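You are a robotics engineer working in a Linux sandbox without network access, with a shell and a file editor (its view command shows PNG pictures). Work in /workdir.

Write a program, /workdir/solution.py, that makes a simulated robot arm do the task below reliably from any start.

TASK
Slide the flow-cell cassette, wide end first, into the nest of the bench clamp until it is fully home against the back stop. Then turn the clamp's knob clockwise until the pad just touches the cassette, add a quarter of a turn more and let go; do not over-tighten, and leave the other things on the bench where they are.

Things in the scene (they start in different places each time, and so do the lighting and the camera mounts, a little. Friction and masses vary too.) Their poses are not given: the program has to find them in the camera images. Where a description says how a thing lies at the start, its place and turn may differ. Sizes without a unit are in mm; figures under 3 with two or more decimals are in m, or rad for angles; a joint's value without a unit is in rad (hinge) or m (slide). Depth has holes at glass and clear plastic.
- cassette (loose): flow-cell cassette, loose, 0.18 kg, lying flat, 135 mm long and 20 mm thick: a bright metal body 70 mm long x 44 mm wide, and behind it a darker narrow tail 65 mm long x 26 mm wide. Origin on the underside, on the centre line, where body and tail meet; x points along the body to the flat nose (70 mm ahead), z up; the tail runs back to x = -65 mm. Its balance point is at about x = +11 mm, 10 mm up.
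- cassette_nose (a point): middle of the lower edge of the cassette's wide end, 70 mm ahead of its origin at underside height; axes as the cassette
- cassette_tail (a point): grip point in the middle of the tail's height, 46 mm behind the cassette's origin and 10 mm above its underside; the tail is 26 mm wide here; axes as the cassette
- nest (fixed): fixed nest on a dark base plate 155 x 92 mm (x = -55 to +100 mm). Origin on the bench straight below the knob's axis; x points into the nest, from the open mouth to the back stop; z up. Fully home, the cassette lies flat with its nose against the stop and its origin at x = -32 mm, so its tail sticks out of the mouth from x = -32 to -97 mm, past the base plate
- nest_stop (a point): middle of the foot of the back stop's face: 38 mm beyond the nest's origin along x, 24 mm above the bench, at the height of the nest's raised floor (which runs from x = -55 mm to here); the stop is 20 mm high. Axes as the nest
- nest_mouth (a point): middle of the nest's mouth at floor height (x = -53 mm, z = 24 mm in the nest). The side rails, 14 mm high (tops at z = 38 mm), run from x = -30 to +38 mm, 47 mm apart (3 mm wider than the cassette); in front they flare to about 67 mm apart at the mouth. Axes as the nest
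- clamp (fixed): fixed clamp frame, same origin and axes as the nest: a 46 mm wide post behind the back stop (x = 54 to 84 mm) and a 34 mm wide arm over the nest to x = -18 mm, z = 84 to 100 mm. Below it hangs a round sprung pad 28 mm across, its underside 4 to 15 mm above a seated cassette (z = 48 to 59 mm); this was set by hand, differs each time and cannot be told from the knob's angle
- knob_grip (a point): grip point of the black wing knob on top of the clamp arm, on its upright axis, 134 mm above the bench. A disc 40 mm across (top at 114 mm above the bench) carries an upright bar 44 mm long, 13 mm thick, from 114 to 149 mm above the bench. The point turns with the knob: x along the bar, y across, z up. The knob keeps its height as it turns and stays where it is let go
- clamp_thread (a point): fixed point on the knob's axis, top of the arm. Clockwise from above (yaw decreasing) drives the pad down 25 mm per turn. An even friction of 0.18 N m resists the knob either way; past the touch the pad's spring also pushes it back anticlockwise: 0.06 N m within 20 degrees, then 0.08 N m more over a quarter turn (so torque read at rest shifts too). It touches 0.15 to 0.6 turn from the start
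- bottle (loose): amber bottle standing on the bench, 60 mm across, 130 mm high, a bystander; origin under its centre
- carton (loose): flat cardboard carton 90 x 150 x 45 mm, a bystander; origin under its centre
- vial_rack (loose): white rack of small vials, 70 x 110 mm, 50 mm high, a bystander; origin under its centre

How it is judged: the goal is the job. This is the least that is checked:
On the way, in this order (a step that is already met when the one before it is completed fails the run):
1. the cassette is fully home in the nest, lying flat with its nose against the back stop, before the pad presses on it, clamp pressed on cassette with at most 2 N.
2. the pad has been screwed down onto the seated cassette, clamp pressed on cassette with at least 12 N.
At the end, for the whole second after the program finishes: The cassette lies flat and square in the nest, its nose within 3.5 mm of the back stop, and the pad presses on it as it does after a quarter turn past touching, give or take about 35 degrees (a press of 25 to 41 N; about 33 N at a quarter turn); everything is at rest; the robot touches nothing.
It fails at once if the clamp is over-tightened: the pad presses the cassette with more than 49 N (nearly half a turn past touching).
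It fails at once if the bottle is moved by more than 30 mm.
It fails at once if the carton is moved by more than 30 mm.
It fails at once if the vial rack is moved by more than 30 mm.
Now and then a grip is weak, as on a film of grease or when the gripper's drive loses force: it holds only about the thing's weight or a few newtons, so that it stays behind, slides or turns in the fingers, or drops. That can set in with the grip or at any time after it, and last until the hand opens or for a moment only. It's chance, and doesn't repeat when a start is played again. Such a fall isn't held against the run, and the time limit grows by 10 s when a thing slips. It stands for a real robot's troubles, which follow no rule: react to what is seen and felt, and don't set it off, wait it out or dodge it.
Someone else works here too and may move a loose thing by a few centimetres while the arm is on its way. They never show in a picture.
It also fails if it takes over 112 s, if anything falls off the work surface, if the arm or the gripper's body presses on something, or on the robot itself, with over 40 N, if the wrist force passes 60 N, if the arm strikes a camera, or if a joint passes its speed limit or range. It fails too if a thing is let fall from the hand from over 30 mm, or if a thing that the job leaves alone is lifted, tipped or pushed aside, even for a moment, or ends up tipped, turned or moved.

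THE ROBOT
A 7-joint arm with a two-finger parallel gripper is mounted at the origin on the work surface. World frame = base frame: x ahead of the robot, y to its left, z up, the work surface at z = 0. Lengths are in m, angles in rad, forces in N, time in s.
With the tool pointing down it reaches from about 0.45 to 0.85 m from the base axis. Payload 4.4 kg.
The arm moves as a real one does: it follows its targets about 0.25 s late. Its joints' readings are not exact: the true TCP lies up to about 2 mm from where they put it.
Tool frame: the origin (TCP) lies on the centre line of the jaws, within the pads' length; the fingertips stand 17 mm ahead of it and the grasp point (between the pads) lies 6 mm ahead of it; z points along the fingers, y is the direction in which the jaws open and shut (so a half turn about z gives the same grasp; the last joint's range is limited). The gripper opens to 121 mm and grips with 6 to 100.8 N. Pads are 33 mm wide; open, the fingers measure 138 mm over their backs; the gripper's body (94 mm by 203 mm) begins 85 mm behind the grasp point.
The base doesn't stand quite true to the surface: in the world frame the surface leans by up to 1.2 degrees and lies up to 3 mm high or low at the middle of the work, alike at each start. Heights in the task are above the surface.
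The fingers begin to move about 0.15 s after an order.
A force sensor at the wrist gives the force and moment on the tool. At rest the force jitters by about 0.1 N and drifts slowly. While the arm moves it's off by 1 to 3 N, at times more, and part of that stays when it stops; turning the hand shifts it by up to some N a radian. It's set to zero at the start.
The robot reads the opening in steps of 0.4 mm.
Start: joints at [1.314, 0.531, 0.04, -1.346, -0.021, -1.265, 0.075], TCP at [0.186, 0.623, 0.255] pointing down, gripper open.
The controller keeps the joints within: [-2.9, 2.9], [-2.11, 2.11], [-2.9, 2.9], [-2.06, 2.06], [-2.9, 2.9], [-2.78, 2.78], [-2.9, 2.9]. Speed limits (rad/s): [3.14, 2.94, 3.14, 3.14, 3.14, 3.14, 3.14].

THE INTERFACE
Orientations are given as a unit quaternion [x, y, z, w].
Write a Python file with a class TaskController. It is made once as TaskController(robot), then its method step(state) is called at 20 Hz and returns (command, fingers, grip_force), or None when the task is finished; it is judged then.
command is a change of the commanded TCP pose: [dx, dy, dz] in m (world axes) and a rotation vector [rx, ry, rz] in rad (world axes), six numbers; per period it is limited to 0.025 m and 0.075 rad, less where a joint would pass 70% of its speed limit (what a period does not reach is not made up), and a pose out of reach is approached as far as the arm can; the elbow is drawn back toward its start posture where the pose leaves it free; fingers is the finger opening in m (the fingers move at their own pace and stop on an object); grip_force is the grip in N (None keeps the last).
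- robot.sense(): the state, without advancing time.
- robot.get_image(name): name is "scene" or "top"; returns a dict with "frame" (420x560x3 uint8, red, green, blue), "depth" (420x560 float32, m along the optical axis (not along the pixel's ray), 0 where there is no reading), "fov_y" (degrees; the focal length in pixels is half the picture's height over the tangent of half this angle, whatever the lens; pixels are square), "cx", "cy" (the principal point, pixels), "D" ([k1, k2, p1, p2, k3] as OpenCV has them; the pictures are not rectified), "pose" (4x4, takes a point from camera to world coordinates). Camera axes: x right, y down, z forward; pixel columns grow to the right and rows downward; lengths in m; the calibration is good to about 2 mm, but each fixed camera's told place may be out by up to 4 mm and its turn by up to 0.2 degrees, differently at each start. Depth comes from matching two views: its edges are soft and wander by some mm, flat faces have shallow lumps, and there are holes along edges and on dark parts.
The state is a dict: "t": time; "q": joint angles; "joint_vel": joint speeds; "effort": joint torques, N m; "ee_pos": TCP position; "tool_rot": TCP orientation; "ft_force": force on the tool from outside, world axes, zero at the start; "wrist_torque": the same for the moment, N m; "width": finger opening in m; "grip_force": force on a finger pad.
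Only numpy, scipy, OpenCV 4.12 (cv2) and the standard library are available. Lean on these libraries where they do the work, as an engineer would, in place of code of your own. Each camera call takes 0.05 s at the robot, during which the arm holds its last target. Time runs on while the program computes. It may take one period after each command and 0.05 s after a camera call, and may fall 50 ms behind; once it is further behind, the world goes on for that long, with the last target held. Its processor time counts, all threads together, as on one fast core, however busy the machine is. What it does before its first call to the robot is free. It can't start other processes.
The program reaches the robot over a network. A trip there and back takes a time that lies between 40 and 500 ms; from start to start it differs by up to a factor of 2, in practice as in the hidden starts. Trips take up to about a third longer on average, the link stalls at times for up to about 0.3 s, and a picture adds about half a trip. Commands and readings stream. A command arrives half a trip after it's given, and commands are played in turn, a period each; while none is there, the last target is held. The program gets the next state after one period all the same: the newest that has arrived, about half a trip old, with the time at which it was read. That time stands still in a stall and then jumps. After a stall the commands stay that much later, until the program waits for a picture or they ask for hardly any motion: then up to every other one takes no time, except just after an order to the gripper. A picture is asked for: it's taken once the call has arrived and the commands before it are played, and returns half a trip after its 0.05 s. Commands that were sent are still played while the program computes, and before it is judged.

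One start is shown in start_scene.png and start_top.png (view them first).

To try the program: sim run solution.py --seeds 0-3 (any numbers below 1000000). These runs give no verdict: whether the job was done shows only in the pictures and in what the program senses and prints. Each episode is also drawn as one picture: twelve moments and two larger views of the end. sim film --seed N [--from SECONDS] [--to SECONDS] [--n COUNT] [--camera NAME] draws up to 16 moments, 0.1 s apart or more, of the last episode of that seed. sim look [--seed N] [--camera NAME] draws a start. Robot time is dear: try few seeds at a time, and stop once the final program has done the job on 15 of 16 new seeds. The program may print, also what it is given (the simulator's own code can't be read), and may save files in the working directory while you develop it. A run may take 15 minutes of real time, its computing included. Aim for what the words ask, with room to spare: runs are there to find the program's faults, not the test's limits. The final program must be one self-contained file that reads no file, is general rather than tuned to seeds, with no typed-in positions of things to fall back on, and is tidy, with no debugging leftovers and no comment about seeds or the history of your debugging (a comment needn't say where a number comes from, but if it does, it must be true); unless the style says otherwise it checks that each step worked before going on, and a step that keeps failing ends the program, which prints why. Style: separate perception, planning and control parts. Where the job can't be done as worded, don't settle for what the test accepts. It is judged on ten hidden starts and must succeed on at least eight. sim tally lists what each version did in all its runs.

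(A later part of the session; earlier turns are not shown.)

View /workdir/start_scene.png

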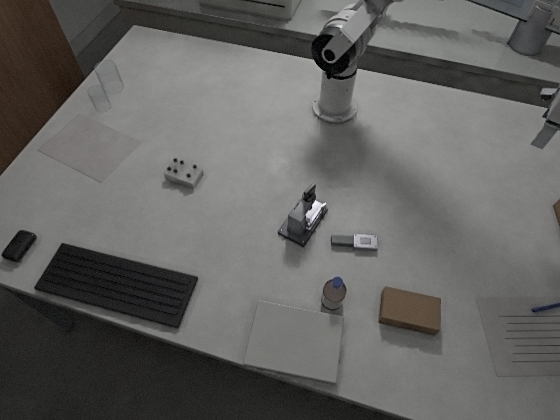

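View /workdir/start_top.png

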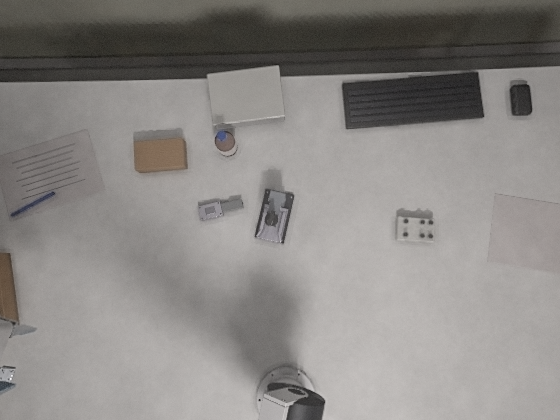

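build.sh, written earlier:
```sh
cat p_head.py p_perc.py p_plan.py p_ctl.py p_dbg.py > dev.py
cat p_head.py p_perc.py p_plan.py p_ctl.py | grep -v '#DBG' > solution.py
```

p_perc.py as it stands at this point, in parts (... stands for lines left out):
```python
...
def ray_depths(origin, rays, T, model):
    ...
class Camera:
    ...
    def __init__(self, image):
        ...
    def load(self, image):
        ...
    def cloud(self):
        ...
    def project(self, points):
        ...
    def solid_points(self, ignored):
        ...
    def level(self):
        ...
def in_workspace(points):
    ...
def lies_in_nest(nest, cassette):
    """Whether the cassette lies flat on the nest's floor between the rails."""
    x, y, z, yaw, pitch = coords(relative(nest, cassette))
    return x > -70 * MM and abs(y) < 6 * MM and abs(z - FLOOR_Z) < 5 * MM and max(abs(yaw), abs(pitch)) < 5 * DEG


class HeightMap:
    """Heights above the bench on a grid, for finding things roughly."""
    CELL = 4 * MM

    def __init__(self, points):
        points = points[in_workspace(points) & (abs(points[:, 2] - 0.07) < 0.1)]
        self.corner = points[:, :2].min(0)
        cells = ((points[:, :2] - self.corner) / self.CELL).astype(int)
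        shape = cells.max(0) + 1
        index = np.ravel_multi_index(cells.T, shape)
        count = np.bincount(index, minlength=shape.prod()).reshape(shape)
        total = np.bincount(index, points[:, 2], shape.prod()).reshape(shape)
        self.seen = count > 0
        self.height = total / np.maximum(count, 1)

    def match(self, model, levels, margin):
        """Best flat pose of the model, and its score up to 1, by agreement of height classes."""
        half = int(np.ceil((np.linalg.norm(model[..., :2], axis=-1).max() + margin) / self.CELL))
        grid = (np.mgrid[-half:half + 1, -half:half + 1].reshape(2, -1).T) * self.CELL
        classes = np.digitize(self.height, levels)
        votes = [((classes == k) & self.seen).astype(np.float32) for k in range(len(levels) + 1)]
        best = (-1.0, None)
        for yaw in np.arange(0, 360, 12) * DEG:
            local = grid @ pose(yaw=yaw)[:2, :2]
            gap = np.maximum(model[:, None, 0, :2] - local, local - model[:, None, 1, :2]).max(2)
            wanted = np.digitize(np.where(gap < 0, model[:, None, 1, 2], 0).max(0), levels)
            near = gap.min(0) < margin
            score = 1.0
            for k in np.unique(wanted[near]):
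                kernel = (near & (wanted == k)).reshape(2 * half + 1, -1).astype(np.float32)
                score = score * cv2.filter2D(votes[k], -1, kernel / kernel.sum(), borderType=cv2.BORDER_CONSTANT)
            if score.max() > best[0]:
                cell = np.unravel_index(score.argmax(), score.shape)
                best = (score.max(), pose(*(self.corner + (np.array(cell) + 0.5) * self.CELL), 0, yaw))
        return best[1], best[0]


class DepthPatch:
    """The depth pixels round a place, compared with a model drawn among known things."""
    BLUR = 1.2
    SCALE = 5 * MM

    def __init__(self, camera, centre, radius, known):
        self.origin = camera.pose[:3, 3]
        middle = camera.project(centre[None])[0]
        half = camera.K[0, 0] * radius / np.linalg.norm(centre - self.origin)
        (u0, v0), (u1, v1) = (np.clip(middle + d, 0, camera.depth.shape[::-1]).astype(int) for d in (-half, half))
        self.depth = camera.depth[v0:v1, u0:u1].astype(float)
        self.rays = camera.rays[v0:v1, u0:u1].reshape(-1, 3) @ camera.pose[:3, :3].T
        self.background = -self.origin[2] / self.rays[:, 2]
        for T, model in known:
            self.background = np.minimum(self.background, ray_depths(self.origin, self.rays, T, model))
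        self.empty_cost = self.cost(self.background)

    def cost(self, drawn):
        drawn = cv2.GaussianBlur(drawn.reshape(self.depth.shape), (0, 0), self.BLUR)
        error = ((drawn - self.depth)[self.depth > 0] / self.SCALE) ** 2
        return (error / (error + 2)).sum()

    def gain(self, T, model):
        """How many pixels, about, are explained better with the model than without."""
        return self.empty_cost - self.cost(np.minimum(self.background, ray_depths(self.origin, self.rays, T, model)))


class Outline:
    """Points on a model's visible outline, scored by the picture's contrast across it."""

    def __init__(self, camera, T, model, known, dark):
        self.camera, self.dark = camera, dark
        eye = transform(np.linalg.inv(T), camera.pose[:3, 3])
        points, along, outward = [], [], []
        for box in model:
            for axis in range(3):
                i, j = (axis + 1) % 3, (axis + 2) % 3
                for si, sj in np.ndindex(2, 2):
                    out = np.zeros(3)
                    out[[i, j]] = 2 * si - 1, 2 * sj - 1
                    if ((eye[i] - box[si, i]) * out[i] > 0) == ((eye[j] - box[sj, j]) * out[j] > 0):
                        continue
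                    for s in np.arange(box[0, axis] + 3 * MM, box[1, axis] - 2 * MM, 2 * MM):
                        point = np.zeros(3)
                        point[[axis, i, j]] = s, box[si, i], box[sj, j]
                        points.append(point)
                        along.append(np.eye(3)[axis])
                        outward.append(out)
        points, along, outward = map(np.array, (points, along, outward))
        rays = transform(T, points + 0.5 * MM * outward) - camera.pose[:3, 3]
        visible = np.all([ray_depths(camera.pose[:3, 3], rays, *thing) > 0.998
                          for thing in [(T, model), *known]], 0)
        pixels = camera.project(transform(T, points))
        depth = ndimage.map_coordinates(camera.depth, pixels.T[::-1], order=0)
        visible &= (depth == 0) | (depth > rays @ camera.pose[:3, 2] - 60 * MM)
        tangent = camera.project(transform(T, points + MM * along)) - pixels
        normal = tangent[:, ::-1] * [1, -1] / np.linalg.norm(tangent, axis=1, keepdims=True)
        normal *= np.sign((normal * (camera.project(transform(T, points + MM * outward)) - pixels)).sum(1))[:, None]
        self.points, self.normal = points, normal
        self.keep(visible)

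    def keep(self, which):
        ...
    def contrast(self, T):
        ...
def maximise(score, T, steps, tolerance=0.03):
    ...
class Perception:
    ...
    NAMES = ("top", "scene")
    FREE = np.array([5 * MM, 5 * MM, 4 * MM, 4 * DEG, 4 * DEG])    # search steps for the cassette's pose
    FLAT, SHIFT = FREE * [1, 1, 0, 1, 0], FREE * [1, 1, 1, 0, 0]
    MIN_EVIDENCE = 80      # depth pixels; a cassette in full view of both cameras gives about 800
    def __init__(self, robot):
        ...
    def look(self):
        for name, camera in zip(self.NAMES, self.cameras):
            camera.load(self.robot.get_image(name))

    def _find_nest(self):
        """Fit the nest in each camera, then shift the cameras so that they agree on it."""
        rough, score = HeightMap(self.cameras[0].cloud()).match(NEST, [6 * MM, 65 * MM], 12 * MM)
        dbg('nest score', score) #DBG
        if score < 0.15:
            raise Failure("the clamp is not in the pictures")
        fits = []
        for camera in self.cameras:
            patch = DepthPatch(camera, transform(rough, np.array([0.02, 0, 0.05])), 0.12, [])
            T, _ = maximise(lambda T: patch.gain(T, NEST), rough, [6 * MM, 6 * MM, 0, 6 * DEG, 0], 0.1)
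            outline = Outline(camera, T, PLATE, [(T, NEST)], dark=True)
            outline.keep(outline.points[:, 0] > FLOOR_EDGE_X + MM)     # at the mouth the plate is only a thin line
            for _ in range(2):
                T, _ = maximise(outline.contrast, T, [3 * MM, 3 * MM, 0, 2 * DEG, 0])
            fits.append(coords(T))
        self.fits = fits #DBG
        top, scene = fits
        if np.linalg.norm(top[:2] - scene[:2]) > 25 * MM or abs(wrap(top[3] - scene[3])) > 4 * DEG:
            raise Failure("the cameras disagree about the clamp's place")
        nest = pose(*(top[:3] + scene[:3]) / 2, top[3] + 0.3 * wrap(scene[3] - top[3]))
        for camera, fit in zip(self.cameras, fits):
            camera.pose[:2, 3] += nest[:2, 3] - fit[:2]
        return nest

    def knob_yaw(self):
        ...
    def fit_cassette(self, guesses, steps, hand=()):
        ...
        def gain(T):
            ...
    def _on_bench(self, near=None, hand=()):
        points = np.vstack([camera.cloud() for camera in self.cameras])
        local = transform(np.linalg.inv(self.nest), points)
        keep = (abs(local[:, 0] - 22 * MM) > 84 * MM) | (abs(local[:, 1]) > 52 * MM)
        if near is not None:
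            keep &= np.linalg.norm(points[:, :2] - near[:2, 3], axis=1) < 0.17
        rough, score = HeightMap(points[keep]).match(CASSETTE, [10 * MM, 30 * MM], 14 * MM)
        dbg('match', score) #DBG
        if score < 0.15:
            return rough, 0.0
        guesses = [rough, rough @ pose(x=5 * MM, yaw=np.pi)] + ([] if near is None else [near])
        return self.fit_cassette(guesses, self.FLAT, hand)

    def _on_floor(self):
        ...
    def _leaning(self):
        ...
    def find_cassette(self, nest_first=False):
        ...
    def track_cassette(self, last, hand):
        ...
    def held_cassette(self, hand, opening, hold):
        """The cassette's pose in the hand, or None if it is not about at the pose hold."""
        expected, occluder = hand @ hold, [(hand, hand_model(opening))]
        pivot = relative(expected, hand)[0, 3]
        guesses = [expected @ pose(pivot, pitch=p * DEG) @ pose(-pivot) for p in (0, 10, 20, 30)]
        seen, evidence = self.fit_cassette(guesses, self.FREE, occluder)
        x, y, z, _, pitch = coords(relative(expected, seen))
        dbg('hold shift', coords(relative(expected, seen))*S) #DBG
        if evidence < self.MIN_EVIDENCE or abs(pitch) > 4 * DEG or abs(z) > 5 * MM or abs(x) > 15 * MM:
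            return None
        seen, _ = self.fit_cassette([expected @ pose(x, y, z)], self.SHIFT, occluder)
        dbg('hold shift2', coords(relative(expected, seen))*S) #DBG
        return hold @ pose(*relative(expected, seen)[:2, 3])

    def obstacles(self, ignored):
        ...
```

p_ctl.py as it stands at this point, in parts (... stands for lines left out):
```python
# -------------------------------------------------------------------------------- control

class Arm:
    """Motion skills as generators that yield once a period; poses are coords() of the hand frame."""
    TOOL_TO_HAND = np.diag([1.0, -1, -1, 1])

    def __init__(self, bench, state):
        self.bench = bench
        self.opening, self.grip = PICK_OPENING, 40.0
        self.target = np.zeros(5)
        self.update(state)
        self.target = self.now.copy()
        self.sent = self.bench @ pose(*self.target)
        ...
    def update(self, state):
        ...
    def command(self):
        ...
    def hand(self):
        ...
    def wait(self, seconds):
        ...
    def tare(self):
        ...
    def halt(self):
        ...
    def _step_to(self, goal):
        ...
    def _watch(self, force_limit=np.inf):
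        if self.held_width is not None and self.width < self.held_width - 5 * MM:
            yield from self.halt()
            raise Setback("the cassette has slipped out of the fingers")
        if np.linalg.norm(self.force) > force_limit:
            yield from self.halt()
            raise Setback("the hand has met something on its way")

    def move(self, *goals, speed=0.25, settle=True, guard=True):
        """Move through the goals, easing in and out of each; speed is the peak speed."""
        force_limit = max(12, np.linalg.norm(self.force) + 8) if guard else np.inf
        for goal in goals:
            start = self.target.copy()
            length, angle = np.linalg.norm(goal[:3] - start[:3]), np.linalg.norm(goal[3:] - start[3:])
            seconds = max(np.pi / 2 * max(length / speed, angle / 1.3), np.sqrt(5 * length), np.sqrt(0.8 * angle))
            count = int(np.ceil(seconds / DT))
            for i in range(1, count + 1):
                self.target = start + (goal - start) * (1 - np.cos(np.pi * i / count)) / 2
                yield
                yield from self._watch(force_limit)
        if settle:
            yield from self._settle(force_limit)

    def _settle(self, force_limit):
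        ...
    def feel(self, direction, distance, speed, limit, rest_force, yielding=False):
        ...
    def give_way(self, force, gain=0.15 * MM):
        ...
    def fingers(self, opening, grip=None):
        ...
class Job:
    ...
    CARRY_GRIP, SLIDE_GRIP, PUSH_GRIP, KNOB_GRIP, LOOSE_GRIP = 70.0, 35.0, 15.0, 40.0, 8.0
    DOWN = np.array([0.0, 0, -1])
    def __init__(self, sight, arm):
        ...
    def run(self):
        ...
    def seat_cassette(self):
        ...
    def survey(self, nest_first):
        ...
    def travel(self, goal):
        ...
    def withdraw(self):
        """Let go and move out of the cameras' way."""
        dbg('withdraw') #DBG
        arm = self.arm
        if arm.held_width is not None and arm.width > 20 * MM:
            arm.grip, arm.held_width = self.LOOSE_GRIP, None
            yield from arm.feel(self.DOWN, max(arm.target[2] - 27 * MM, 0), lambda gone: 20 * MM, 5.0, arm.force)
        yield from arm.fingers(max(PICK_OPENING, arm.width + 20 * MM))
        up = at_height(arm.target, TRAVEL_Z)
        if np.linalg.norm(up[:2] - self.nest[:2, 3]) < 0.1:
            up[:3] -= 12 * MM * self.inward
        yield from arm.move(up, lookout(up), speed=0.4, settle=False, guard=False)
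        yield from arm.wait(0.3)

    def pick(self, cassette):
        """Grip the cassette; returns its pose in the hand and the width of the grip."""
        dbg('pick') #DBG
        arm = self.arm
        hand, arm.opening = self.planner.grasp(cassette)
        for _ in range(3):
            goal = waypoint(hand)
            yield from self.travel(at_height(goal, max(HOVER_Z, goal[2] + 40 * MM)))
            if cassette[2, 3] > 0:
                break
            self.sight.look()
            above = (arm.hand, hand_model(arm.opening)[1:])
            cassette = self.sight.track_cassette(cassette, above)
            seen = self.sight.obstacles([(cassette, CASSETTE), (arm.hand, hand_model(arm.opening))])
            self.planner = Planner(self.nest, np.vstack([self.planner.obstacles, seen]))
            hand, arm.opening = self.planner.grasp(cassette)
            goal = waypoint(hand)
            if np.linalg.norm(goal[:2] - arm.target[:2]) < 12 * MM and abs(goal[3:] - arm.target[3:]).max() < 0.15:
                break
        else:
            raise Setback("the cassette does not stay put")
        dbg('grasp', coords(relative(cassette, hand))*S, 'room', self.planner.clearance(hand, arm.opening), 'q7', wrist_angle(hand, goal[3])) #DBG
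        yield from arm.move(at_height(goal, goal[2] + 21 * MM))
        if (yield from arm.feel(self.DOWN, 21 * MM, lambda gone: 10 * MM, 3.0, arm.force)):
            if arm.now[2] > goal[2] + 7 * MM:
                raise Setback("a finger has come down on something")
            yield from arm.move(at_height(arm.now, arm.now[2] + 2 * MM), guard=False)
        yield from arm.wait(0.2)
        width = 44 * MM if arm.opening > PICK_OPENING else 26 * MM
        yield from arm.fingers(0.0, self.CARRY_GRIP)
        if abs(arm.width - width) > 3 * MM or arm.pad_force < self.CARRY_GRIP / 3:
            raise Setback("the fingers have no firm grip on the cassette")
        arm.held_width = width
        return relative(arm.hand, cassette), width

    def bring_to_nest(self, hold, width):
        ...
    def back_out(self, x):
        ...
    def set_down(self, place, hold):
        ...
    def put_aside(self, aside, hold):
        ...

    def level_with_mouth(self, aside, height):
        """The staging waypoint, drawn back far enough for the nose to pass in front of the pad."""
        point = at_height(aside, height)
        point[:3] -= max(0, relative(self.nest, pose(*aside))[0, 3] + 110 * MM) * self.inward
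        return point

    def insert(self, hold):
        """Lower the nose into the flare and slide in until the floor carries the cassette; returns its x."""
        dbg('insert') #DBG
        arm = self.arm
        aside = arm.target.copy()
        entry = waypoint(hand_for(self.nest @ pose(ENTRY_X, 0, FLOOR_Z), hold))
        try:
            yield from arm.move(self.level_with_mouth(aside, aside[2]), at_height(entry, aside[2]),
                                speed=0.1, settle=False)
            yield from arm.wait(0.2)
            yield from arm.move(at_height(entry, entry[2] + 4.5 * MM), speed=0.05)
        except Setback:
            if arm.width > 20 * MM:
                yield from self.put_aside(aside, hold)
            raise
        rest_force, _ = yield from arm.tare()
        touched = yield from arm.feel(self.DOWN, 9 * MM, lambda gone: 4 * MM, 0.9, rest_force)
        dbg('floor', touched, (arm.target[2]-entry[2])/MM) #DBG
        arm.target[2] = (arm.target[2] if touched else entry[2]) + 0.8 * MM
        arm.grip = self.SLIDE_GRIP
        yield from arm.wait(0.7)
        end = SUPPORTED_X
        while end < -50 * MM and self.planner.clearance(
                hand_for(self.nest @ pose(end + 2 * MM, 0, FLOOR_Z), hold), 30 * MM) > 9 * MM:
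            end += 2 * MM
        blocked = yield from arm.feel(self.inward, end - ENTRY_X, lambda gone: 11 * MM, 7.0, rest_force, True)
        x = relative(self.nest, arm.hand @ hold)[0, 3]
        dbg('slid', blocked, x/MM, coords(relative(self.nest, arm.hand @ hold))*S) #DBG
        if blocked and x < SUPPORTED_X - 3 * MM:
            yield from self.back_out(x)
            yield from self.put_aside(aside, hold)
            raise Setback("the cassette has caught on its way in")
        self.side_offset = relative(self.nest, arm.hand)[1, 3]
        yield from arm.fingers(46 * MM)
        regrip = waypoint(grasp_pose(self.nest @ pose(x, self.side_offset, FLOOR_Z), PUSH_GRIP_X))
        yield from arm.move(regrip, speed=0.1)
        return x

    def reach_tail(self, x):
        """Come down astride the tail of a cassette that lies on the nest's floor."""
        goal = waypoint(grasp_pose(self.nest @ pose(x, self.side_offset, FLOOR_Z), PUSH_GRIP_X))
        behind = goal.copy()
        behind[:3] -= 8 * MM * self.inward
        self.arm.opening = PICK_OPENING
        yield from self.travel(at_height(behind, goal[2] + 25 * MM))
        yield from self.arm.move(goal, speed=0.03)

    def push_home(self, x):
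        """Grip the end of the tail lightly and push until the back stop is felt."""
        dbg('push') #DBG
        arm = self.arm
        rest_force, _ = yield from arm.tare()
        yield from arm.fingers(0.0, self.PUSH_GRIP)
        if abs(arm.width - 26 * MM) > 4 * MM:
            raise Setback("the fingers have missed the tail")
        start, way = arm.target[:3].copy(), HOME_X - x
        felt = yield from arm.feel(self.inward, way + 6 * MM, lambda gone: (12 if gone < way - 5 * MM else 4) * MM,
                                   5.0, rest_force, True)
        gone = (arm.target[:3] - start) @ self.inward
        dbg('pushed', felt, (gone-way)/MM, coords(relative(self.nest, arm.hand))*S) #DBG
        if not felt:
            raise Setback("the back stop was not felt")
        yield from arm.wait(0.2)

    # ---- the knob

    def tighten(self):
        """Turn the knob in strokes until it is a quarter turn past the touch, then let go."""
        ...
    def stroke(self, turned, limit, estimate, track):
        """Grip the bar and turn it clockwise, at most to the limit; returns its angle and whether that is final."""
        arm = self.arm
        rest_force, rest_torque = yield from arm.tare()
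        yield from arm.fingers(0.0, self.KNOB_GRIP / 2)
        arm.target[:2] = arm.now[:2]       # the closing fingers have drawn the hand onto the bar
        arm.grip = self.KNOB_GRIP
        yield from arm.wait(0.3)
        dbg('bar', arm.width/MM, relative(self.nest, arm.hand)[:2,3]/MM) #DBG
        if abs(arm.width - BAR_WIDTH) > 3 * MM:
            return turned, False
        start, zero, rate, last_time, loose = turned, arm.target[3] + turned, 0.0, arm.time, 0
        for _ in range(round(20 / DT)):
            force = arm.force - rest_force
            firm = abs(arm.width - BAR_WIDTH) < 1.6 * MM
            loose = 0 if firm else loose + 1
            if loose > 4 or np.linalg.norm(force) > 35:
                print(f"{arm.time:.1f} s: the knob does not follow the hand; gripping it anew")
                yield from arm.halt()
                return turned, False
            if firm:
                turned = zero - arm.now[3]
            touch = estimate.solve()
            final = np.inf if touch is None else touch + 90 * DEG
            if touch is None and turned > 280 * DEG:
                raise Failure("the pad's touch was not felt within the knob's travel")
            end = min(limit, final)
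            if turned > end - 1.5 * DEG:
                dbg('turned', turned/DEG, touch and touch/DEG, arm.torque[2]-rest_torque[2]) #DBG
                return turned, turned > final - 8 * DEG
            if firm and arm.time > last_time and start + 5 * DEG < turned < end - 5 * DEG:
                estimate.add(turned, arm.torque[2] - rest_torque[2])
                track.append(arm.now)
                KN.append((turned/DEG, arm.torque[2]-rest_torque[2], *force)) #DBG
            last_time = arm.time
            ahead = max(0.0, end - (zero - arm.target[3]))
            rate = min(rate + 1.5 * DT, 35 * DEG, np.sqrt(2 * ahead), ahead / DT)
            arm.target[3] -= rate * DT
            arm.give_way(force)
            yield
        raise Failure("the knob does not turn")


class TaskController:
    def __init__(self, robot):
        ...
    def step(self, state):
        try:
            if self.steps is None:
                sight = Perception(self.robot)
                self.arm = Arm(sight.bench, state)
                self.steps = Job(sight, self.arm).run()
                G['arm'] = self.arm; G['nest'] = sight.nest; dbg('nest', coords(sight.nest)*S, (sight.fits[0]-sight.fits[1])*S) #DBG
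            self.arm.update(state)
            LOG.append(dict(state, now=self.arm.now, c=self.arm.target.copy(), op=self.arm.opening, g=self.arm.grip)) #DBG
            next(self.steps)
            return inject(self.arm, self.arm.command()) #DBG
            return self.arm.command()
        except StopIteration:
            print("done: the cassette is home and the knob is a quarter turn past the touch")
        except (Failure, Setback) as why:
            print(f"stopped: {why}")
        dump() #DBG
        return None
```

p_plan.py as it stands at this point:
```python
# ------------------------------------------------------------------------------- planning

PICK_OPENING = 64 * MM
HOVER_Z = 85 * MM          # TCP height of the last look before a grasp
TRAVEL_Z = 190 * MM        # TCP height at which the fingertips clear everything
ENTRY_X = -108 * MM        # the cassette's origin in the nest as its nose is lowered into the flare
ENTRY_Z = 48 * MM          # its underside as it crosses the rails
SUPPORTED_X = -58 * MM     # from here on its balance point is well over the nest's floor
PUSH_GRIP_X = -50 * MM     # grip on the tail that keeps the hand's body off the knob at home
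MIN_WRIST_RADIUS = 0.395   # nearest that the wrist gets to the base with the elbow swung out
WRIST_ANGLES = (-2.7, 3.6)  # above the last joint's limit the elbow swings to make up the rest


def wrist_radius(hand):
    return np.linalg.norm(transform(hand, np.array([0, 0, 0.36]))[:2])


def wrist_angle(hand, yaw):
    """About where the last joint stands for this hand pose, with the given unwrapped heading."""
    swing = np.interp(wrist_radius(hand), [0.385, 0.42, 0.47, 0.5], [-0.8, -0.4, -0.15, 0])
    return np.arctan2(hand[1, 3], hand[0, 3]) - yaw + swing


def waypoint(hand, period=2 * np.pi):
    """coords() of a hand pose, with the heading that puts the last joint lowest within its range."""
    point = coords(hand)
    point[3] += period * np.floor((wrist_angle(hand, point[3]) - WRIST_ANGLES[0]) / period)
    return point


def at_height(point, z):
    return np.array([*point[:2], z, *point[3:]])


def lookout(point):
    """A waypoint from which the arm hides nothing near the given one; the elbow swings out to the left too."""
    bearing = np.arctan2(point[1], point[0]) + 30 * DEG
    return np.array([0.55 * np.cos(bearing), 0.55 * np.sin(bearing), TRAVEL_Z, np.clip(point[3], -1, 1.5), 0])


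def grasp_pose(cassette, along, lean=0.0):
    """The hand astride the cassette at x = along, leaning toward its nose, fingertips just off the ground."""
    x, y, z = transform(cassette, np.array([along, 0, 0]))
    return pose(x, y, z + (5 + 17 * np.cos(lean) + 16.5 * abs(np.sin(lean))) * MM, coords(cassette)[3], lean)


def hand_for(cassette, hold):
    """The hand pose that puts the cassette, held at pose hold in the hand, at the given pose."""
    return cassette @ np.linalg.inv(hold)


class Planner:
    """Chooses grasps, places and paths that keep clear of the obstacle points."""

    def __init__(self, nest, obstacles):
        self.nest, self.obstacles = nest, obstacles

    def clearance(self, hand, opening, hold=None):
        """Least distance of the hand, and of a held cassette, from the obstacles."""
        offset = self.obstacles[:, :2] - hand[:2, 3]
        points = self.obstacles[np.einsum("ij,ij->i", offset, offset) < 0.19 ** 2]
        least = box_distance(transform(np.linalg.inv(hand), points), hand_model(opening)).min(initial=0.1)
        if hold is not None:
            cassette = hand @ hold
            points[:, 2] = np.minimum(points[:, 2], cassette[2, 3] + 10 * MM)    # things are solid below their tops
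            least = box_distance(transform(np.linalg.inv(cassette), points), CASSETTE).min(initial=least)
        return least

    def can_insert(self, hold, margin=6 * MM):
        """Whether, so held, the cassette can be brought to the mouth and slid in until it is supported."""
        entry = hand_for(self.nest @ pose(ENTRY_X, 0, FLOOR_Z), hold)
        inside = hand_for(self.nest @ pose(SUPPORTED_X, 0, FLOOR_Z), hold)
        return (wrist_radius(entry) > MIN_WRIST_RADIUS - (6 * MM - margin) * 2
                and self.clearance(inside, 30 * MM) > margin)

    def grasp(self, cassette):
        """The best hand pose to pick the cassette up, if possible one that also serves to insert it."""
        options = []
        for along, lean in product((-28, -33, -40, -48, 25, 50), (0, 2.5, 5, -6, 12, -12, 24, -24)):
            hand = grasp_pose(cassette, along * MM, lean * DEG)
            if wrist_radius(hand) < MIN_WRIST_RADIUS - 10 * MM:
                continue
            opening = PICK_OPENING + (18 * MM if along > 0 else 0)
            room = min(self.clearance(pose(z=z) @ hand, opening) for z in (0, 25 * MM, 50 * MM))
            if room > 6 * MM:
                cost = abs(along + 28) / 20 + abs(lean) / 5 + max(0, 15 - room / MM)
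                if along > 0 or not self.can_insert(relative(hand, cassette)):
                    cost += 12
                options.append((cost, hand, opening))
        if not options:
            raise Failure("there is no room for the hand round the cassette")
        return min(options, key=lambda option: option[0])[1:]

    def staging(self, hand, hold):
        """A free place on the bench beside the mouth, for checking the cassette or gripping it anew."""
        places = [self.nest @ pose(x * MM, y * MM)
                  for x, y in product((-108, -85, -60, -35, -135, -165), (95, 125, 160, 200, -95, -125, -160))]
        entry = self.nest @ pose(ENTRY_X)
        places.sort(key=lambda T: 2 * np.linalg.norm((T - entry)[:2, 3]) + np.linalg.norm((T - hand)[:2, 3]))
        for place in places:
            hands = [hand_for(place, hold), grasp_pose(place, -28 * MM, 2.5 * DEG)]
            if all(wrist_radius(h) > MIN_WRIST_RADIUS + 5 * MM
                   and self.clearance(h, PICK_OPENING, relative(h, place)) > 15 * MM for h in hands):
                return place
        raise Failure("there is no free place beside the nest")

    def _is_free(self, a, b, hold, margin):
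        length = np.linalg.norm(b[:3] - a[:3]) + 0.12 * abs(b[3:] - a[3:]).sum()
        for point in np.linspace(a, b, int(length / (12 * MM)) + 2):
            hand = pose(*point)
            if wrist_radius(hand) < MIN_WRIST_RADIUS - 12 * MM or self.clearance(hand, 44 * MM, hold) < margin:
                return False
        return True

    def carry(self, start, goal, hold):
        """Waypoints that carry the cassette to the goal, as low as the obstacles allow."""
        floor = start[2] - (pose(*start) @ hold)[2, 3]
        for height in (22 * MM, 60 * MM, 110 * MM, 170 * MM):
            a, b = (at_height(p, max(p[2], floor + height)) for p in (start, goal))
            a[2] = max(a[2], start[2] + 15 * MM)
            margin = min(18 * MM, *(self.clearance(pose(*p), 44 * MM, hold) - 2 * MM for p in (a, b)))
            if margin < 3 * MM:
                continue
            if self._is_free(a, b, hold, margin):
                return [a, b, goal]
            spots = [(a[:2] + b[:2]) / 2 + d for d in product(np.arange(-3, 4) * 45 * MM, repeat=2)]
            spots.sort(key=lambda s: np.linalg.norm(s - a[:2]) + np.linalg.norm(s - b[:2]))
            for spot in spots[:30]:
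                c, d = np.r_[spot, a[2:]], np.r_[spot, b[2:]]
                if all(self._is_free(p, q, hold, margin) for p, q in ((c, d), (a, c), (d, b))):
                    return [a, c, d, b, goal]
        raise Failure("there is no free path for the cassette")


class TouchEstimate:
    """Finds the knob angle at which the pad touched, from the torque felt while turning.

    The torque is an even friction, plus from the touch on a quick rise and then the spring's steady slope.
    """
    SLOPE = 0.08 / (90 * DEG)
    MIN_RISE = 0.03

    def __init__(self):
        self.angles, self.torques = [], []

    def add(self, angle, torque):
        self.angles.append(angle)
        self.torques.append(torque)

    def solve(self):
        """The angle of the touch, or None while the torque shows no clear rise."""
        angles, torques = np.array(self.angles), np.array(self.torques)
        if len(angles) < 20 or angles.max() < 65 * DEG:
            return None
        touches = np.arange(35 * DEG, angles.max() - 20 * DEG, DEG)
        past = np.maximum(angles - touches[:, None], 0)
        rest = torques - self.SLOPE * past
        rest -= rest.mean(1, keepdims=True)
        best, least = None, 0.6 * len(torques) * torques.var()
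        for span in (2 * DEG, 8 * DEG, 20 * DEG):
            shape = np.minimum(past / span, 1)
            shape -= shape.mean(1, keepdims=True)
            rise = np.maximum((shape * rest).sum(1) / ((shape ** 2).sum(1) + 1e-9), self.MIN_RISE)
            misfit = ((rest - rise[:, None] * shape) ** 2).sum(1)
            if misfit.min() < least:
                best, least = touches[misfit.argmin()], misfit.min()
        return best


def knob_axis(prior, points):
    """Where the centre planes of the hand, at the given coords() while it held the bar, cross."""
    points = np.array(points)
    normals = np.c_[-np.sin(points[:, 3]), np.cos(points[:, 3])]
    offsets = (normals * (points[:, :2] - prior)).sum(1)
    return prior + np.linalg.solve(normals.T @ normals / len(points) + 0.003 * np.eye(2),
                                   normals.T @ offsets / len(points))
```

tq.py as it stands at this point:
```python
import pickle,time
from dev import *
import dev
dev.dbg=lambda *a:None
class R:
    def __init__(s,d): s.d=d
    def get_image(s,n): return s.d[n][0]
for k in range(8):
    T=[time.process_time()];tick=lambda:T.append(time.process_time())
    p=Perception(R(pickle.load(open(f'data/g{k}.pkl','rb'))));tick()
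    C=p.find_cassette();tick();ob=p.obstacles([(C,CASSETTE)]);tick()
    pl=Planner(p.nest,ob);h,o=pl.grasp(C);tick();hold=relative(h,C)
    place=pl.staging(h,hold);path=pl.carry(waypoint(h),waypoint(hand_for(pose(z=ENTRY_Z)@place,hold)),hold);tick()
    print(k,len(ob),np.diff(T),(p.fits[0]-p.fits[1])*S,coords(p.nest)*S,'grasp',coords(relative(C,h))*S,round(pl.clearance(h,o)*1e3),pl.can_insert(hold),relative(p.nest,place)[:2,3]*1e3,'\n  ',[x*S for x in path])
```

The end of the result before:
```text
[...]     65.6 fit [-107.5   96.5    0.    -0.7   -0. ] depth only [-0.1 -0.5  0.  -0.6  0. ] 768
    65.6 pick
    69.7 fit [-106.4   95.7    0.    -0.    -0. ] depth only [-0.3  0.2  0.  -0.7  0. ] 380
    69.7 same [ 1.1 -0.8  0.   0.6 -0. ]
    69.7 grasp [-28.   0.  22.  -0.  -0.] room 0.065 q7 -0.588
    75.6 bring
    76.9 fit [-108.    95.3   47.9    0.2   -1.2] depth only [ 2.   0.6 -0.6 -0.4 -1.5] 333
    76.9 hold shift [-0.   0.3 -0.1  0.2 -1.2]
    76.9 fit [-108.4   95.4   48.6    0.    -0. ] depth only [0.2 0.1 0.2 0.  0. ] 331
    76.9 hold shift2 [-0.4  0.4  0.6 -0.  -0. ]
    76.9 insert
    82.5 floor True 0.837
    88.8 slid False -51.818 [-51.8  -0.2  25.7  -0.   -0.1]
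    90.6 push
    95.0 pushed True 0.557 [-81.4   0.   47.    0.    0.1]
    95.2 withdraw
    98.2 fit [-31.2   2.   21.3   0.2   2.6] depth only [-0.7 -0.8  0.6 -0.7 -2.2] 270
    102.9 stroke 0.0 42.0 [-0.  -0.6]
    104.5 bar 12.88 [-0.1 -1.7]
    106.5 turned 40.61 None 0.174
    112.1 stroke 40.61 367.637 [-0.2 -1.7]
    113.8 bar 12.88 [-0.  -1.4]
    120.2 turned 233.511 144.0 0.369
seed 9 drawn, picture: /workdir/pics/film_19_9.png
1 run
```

```bash
cd /workdir; python3 pl.py 674_73; cp a.png b.png; ls logs; sim film --seed 9 --from 50 --to 58 --n 8; sim film --seed 9 --from 12.5 --to 14.5 --n 4
```

View /workdir/b.png

View /workdir/pics/film_18_8.png

View /workdir/pics/part_1_9.png

```text
518_-37.pkl
534_-132.pkl
559_-10.pkl
621_-136.pkl
631_-142.pkl
643_-201.pkl
644_-151.pkl
651_-173.pkl
674_73.pkl
picture: /workdir/pics/part_1_9.png
picture: /workdir/pics/part_2_9.png
```

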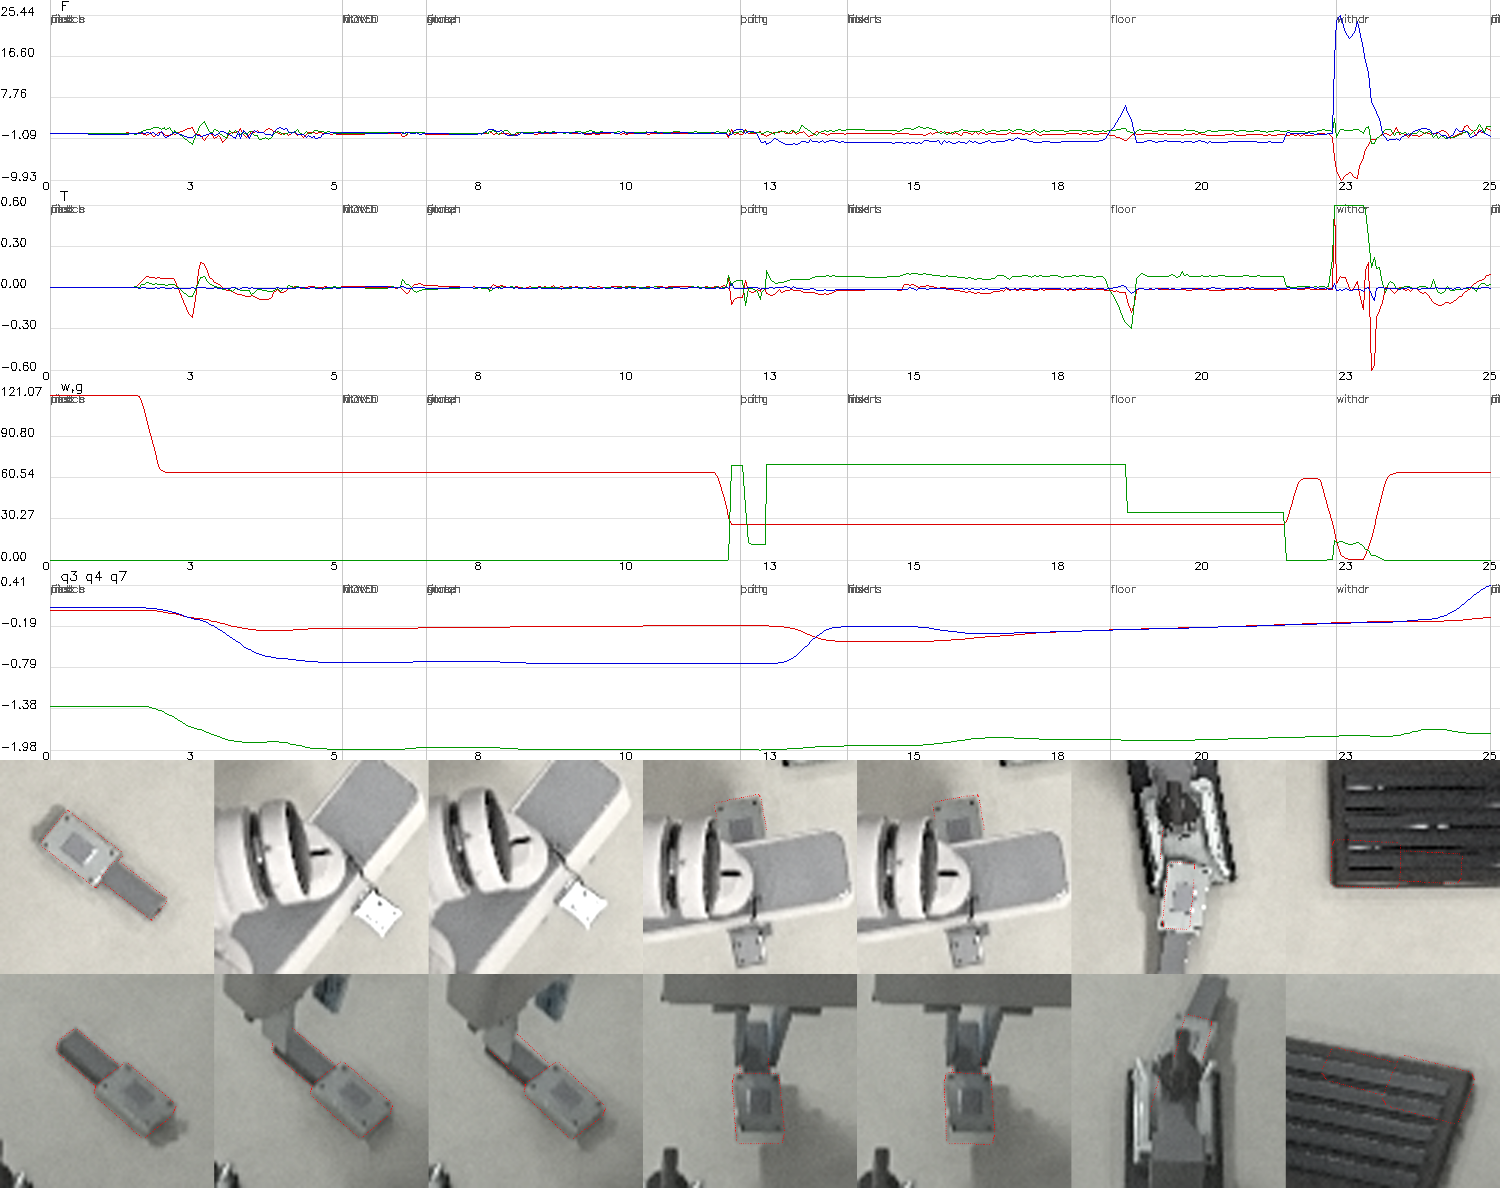

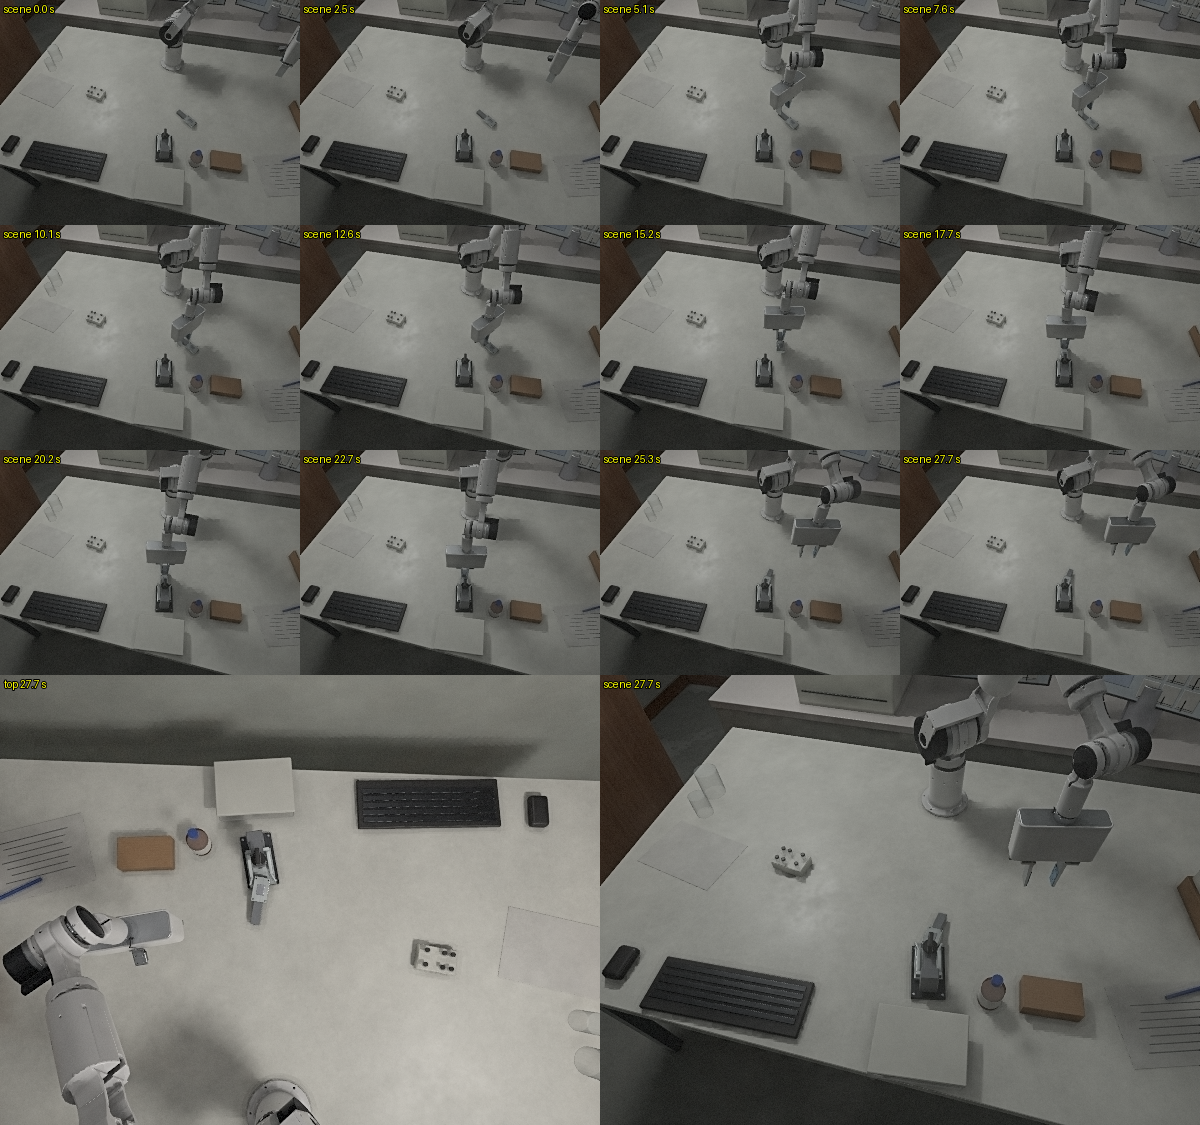

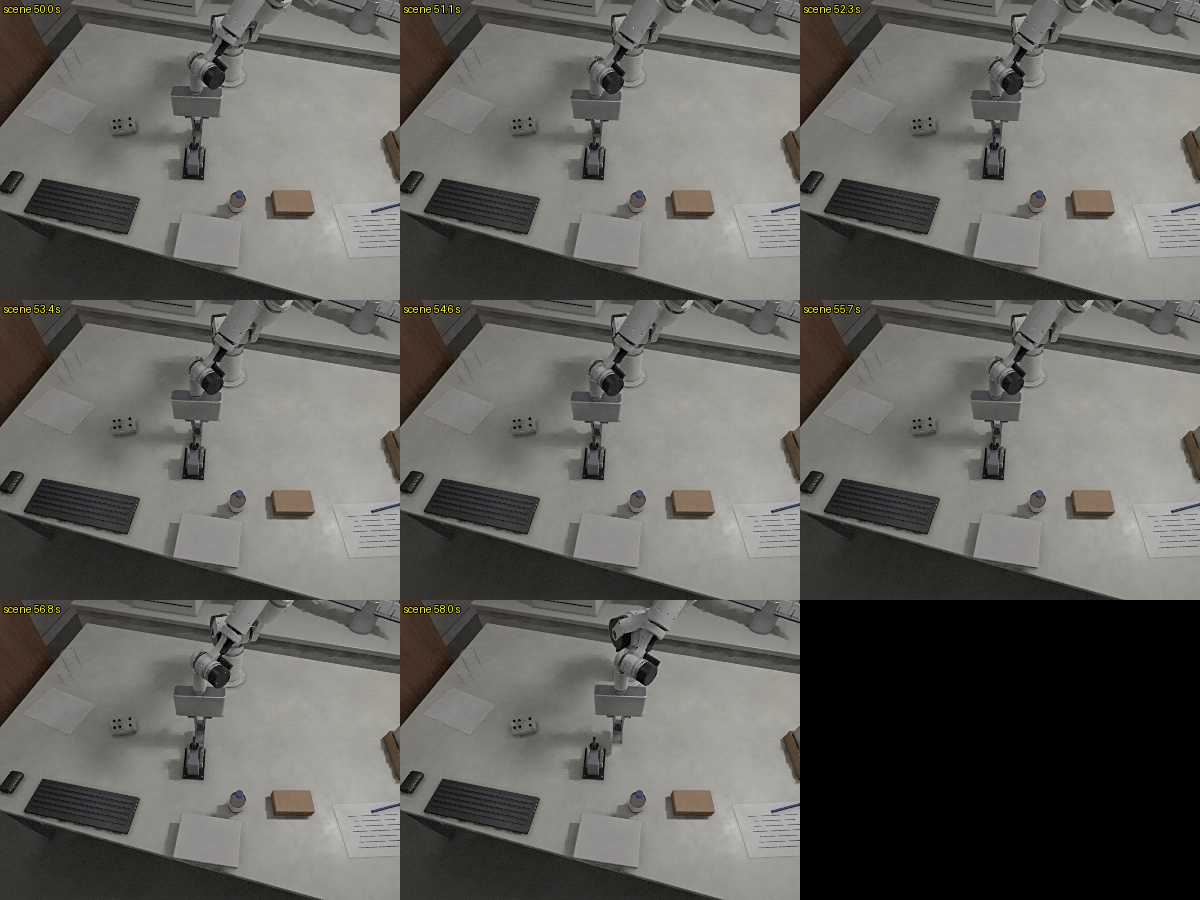

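```bash
cd /workdir; cat > ed.py <<'E'
def sub(f,*pairs):
    s=open(f).read()
    for a,b in pairs:
        assert a in s,a
        s=s.replace(a,b)
    open(f,'w').write(s)
def cut(f,a,b,new):
    s=open(f).read();i=s.index(a);j=s.index(b,i);open(f,'w').write(s[:i]+new+s[j:])
E
python3 - <<'E'
from ed import *
sub('p_perc.py',
('''                    if ((eye[i] - box[si, i]) * out[i] > 0) == ((eye[j] - box[sj, j]) * out[j] > 0):
                        continue
''','''                    faces_seen = sum((eye[k] - box[side, k]) * out[k] > 0 for k, side in ((i, si), (j, sj)))
                    if faces_seen == 0 or (faces_seen == 2 and dark):
                        continue
'''),
('''"""Points on a model's visible outline, scored by the picture's contrast across it."""''','''"""Points on a model's visible edges, scored by the picture's contrast across them.

    For a dark thing only the silhouette counts, and only where it is darker inside than outside.
    """'''),
('''        if score < 0.15:
            return rough, 0.0''','''        if score < (0.55 if near is None else 0.15):
            return rough, 0.0'''),
("relative(expected, seen)[:2, 3])","relative(expected, seen)[:3, 3])"),
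('''            camera.load(self.robot.get_image(name))
''','''            camera.load(self.robot.get_image(name))
        LOOKS.append([(c.frame, c.depth) for c in self.cameras]) #DBG
'''))
sub('p_dbg.py',("EV=[]","EV=[];LOOKS=[]"),("ev=EV)","ev=EV,looks=LOOKS)"))
cut('p_ctl.py','    def move(self','        if settle:','''    def move(self, *goals, speed=0.2, settle=True, guard=True):
        """Move through the goals in straight lines, with a trapezoidal speed profile to each."""
        force_limit = max(12, np.linalg.norm(self.force) + 8) if guard else np.inf
        for goal in goals:
            start = self.target.copy()
            length, angle = np.linalg.norm(goal[:3] - start[:3]), np.linalg.norm(goal[3:] - start[3:])
            ramp = max(length / self.ACCELERATION, angle / self.TURN_ACCELERATION, 1e-6)
            cruise = max(length / speed, angle / self.TURN_RATE, np.sqrt(ramp))
            profile = np.convolve(*(np.ones(int(np.ceil(t / DT))) for t in (cruise, ramp / cruise)))
            for share in np.cumsum(profile) / profile.sum():
                self.target = start + share * (goal - start)
                yield
                yield from self._watch(force_limit)
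''')
sub('p_ctl.py',('''-1, -1, 1])
''','''-1, -1, 1])
    ACCELERATION, TURN_ACCELERATION, TURN_RATE = 0.8, 3.5, 1.3
'''),('speed=0.4','speed=0.33'),('speed=0.1','speed=0.08'),
('''        yield from arm.move(at_height(goal, goal[2] + 21 * MM))
        if (yield from arm.feel(self.DOWN, 21 * MM, lambda gone: 10 * MM, 3.0, arm.force)):''','''        rest_force = arm.force
        yield from arm.move(at_height(goal, goal[2] + 22 * MM), speed=0.1, settle=False)
        if (yield from arm.feel(self.DOWN, 22 * MM, lambda gone: 11 * MM, 4.0, rest_force)):'''),
("yield from arm.wait(0.7)","yield from arm.wait(0.3)"))
cut('p_ctl.py','    def insert(self','    def reach_tail','''    def insert(self, hold):
        """Lower the nose into the flare and slide in until the floor carries the cassette; returns its x."""
        dbg('insert') #DBG
        arm = self.arm
        aside = arm.target.copy()
        try:
            rest_force = yield from self.lower_into_mouth(hold)
            x = yield from self.slide_in(hold, rest_force)
        except Setback:
            if arm.width > 20 * MM:
                yield from self.back_out(relative(self.nest, arm.hand @ hold)[0, 3])
                yield from self.put_aside(aside, hold)
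            raise
        self.side_offset = relative(self.nest, arm.hand)[1, 3]
        yield from arm.fingers(46 * MM)
        yield from arm.move(self.tail_grip(x), speed=0.08, settle=False)
        yield from arm.wait(0.3)
        return x

    def lower_into_mouth(self, hold):
        """Cross the rails and feel for the floor with the nose; returns the force read in free air."""
        arm = self.arm
        entry = waypoint(hand_for(self.nest @ pose(ENTRY_X, 0, FLOOR_Z), hold))
        height = entry[2] + ENTRY_Z - FLOOR_Z
        arm.grip = self.SLIDE_GRIP
        yield from arm.move(self.level_with_mouth(arm.target, height), at_height(entry, height),
                            speed=0.08, settle=False)
        arm.grip = self.CARRY_GRIP
        yield from arm.wait(0.2)
        yield from arm.move(at_height(entry, entry[2] + 4 * MM), speed=0.04)
        rest_force, _ = yield from arm.tare()
        touched = yield from arm.feel(self.DOWN, 8 * MM, lambda gone: 4 * MM, 0.9, rest_force)
        dbg('floor', touched, (arm.target[2]-entry[2])/MM) #DBG
        arm.target[2] = (arm.target[2] if touched else entry[2]) + 0.6 * MM
        arm.grip = self.SLIDE_GRIP
        yield from arm.wait(0.8)
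        return rest_force

    def slide_in(self, hold, rest_force):
        """Slide along the floor, stepping away from whatever the nose catches on; returns the x reached."""
        arm, across = self.arm, self.nest[:3, 1]
        end = self.planner.slide_end(hold)
        x = ENTRY_X
        for _ in range(4):
            def speed(gone, start=x):
                return (11 if start + gone + NOSE_X < -6 * MM else 20) * MM      # slowly until under the pad

            blocked = yield from arm.feel(self.inward, end - x, speed, 7.0, rest_force, True)
            x = relative(self.nest, arm.hand @ hold)[0, 3]
            dbg('slid', blocked, coords(relative(self.nest, arm.hand @ hold))*S, arm.force-rest_force) #DBG
            if not blocked or x > SUPPORTED_X - 2 * MM:
                return x
            sideways = (arm.force - rest_force) @ across
            arm.target[:3] += 1.3 * MM * (np.sign(sideways) * across if abs(sideways) > 2 else self.DOWN)
            arm.target[:3] -= 3 * MM * self.inward
            x -= 3 * MM
            yield from arm.wait(1.0)
        raise Setback("the cassette has caught on its way in")

    def tail_grip(self, x):
        return waypoint(grasp_pose(self.nest @ pose(x, self.side_offset, FLOOR_Z), PUSH_GRIP_X))

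''')
sub('p_ctl.py',("        goal = waypoint(grasp_pose(self.nest @ pose(x, self.side_offset, FLOOR_Z), PUSH_GRIP_X))\n","        goal = self.tail_grip(x)\n"),
("        rest_force, _ = yield from arm.tare()\n        yield from arm.fingers(0.0, self.PUSH_GRIP)","        rest_force, _ = yield from arm.tare()\n        yield from arm.fingers(0.0, self.PUSH_GRIP)"),
("            next(self.steps)\n","            if state['t']>108 and 'd' not in G: G['d']=1; dump() #DBG\n            next(self.steps)\n"))
sub('p_plan.py',('''    def grasp(self''','''    def slide_end(self, hold):
        """How far in the cassette is slid before the hand takes a new grip further back."""
        for x in np.arange(-48 * MM, SUPPORTED_X, -2 * MM):
            if self.clearance(hand_for(self.nest @ pose(x, 0, FLOOR_Z), hold), 46 * MM) > 7 * MM:
                return x
        return SUPPORTED_X

    def grasp(self'''))
E
sh build.sh; cat > tf.py <<'E'
import pickle
from dev import *
import dev
dev.dbg=lambda *a:print(*a,end=' ') if a[0]=='match' else None
class R:
    def __init__(s,d): s.d=d
    def get_image(s,n): return s.d[n][0]
for k in range(8):
    p=Perception(R(pickle.load(open(f'data/g{k}.pkl','rb'))));C=p.find_cassette()
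    P=np.vstack([c.cloud() for c in p.cameras]);P=P[(np.linalg.norm(P[:,:2]-C[:2,3],axis=1)>.08)]
    r,s=HeightMap(P).match(CASSETTE,[.01,.03],.014);print(coords(C)*S,'false',s,coords(r)*S)
    pl=Planner(p.nest,p.obstacles([(C,CASSETTE)]));h,o=pl.grasp(C);print('    end',pl.slide_end(relative(h,C)))
E
python3 tf.py
```

```text
match 0.8776346 [533.7  56.6   0.   34.6   0. ] false 0.48799694 [ 822.  -277.5    0.    84.     0. ]
    end -0.05
match 0.83566636 [641.1 221.3   0.  140.    0. ] false 0.5163729 [ 822.  -276.4    0.    84.     0. ]
    end -0.048
match 0.8481779 [562.3 131.5   0.   58.2   0. ] false 0.51593965 [ 822.  -271.9    0.    84.     0. ]
    end -0.048
match 0.8687985 [429.9 262.    0.  169.7   0. ] false 0.5087488 [ 822.  -281.4    0.    84.     0. ]
    end -0.05
match 0.8396224 [512.7 314.2   0.   32.4   0. ] false 0.5221532 [ 818.  -277.9    0.    84.     0. ]
    end -0.05
match 0.8555375 [454.4 244.9   0.  177.    0. ] false 0.49870938 [ 822.  -278.6    0.    84.     0. ]
    end -0.05
match 0.7843648 [513.1 120.7   0.  172.4   0. ] false 0.49967736 [ 818.  -270.4    0.    84.     0. ]
    end -0.058
match 0.8416605 [593.2  62.    0.   28.4   0. ] false 0.50716317 [ 818.  -277.8    0.    84.     0. ]
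    end -0.05
```

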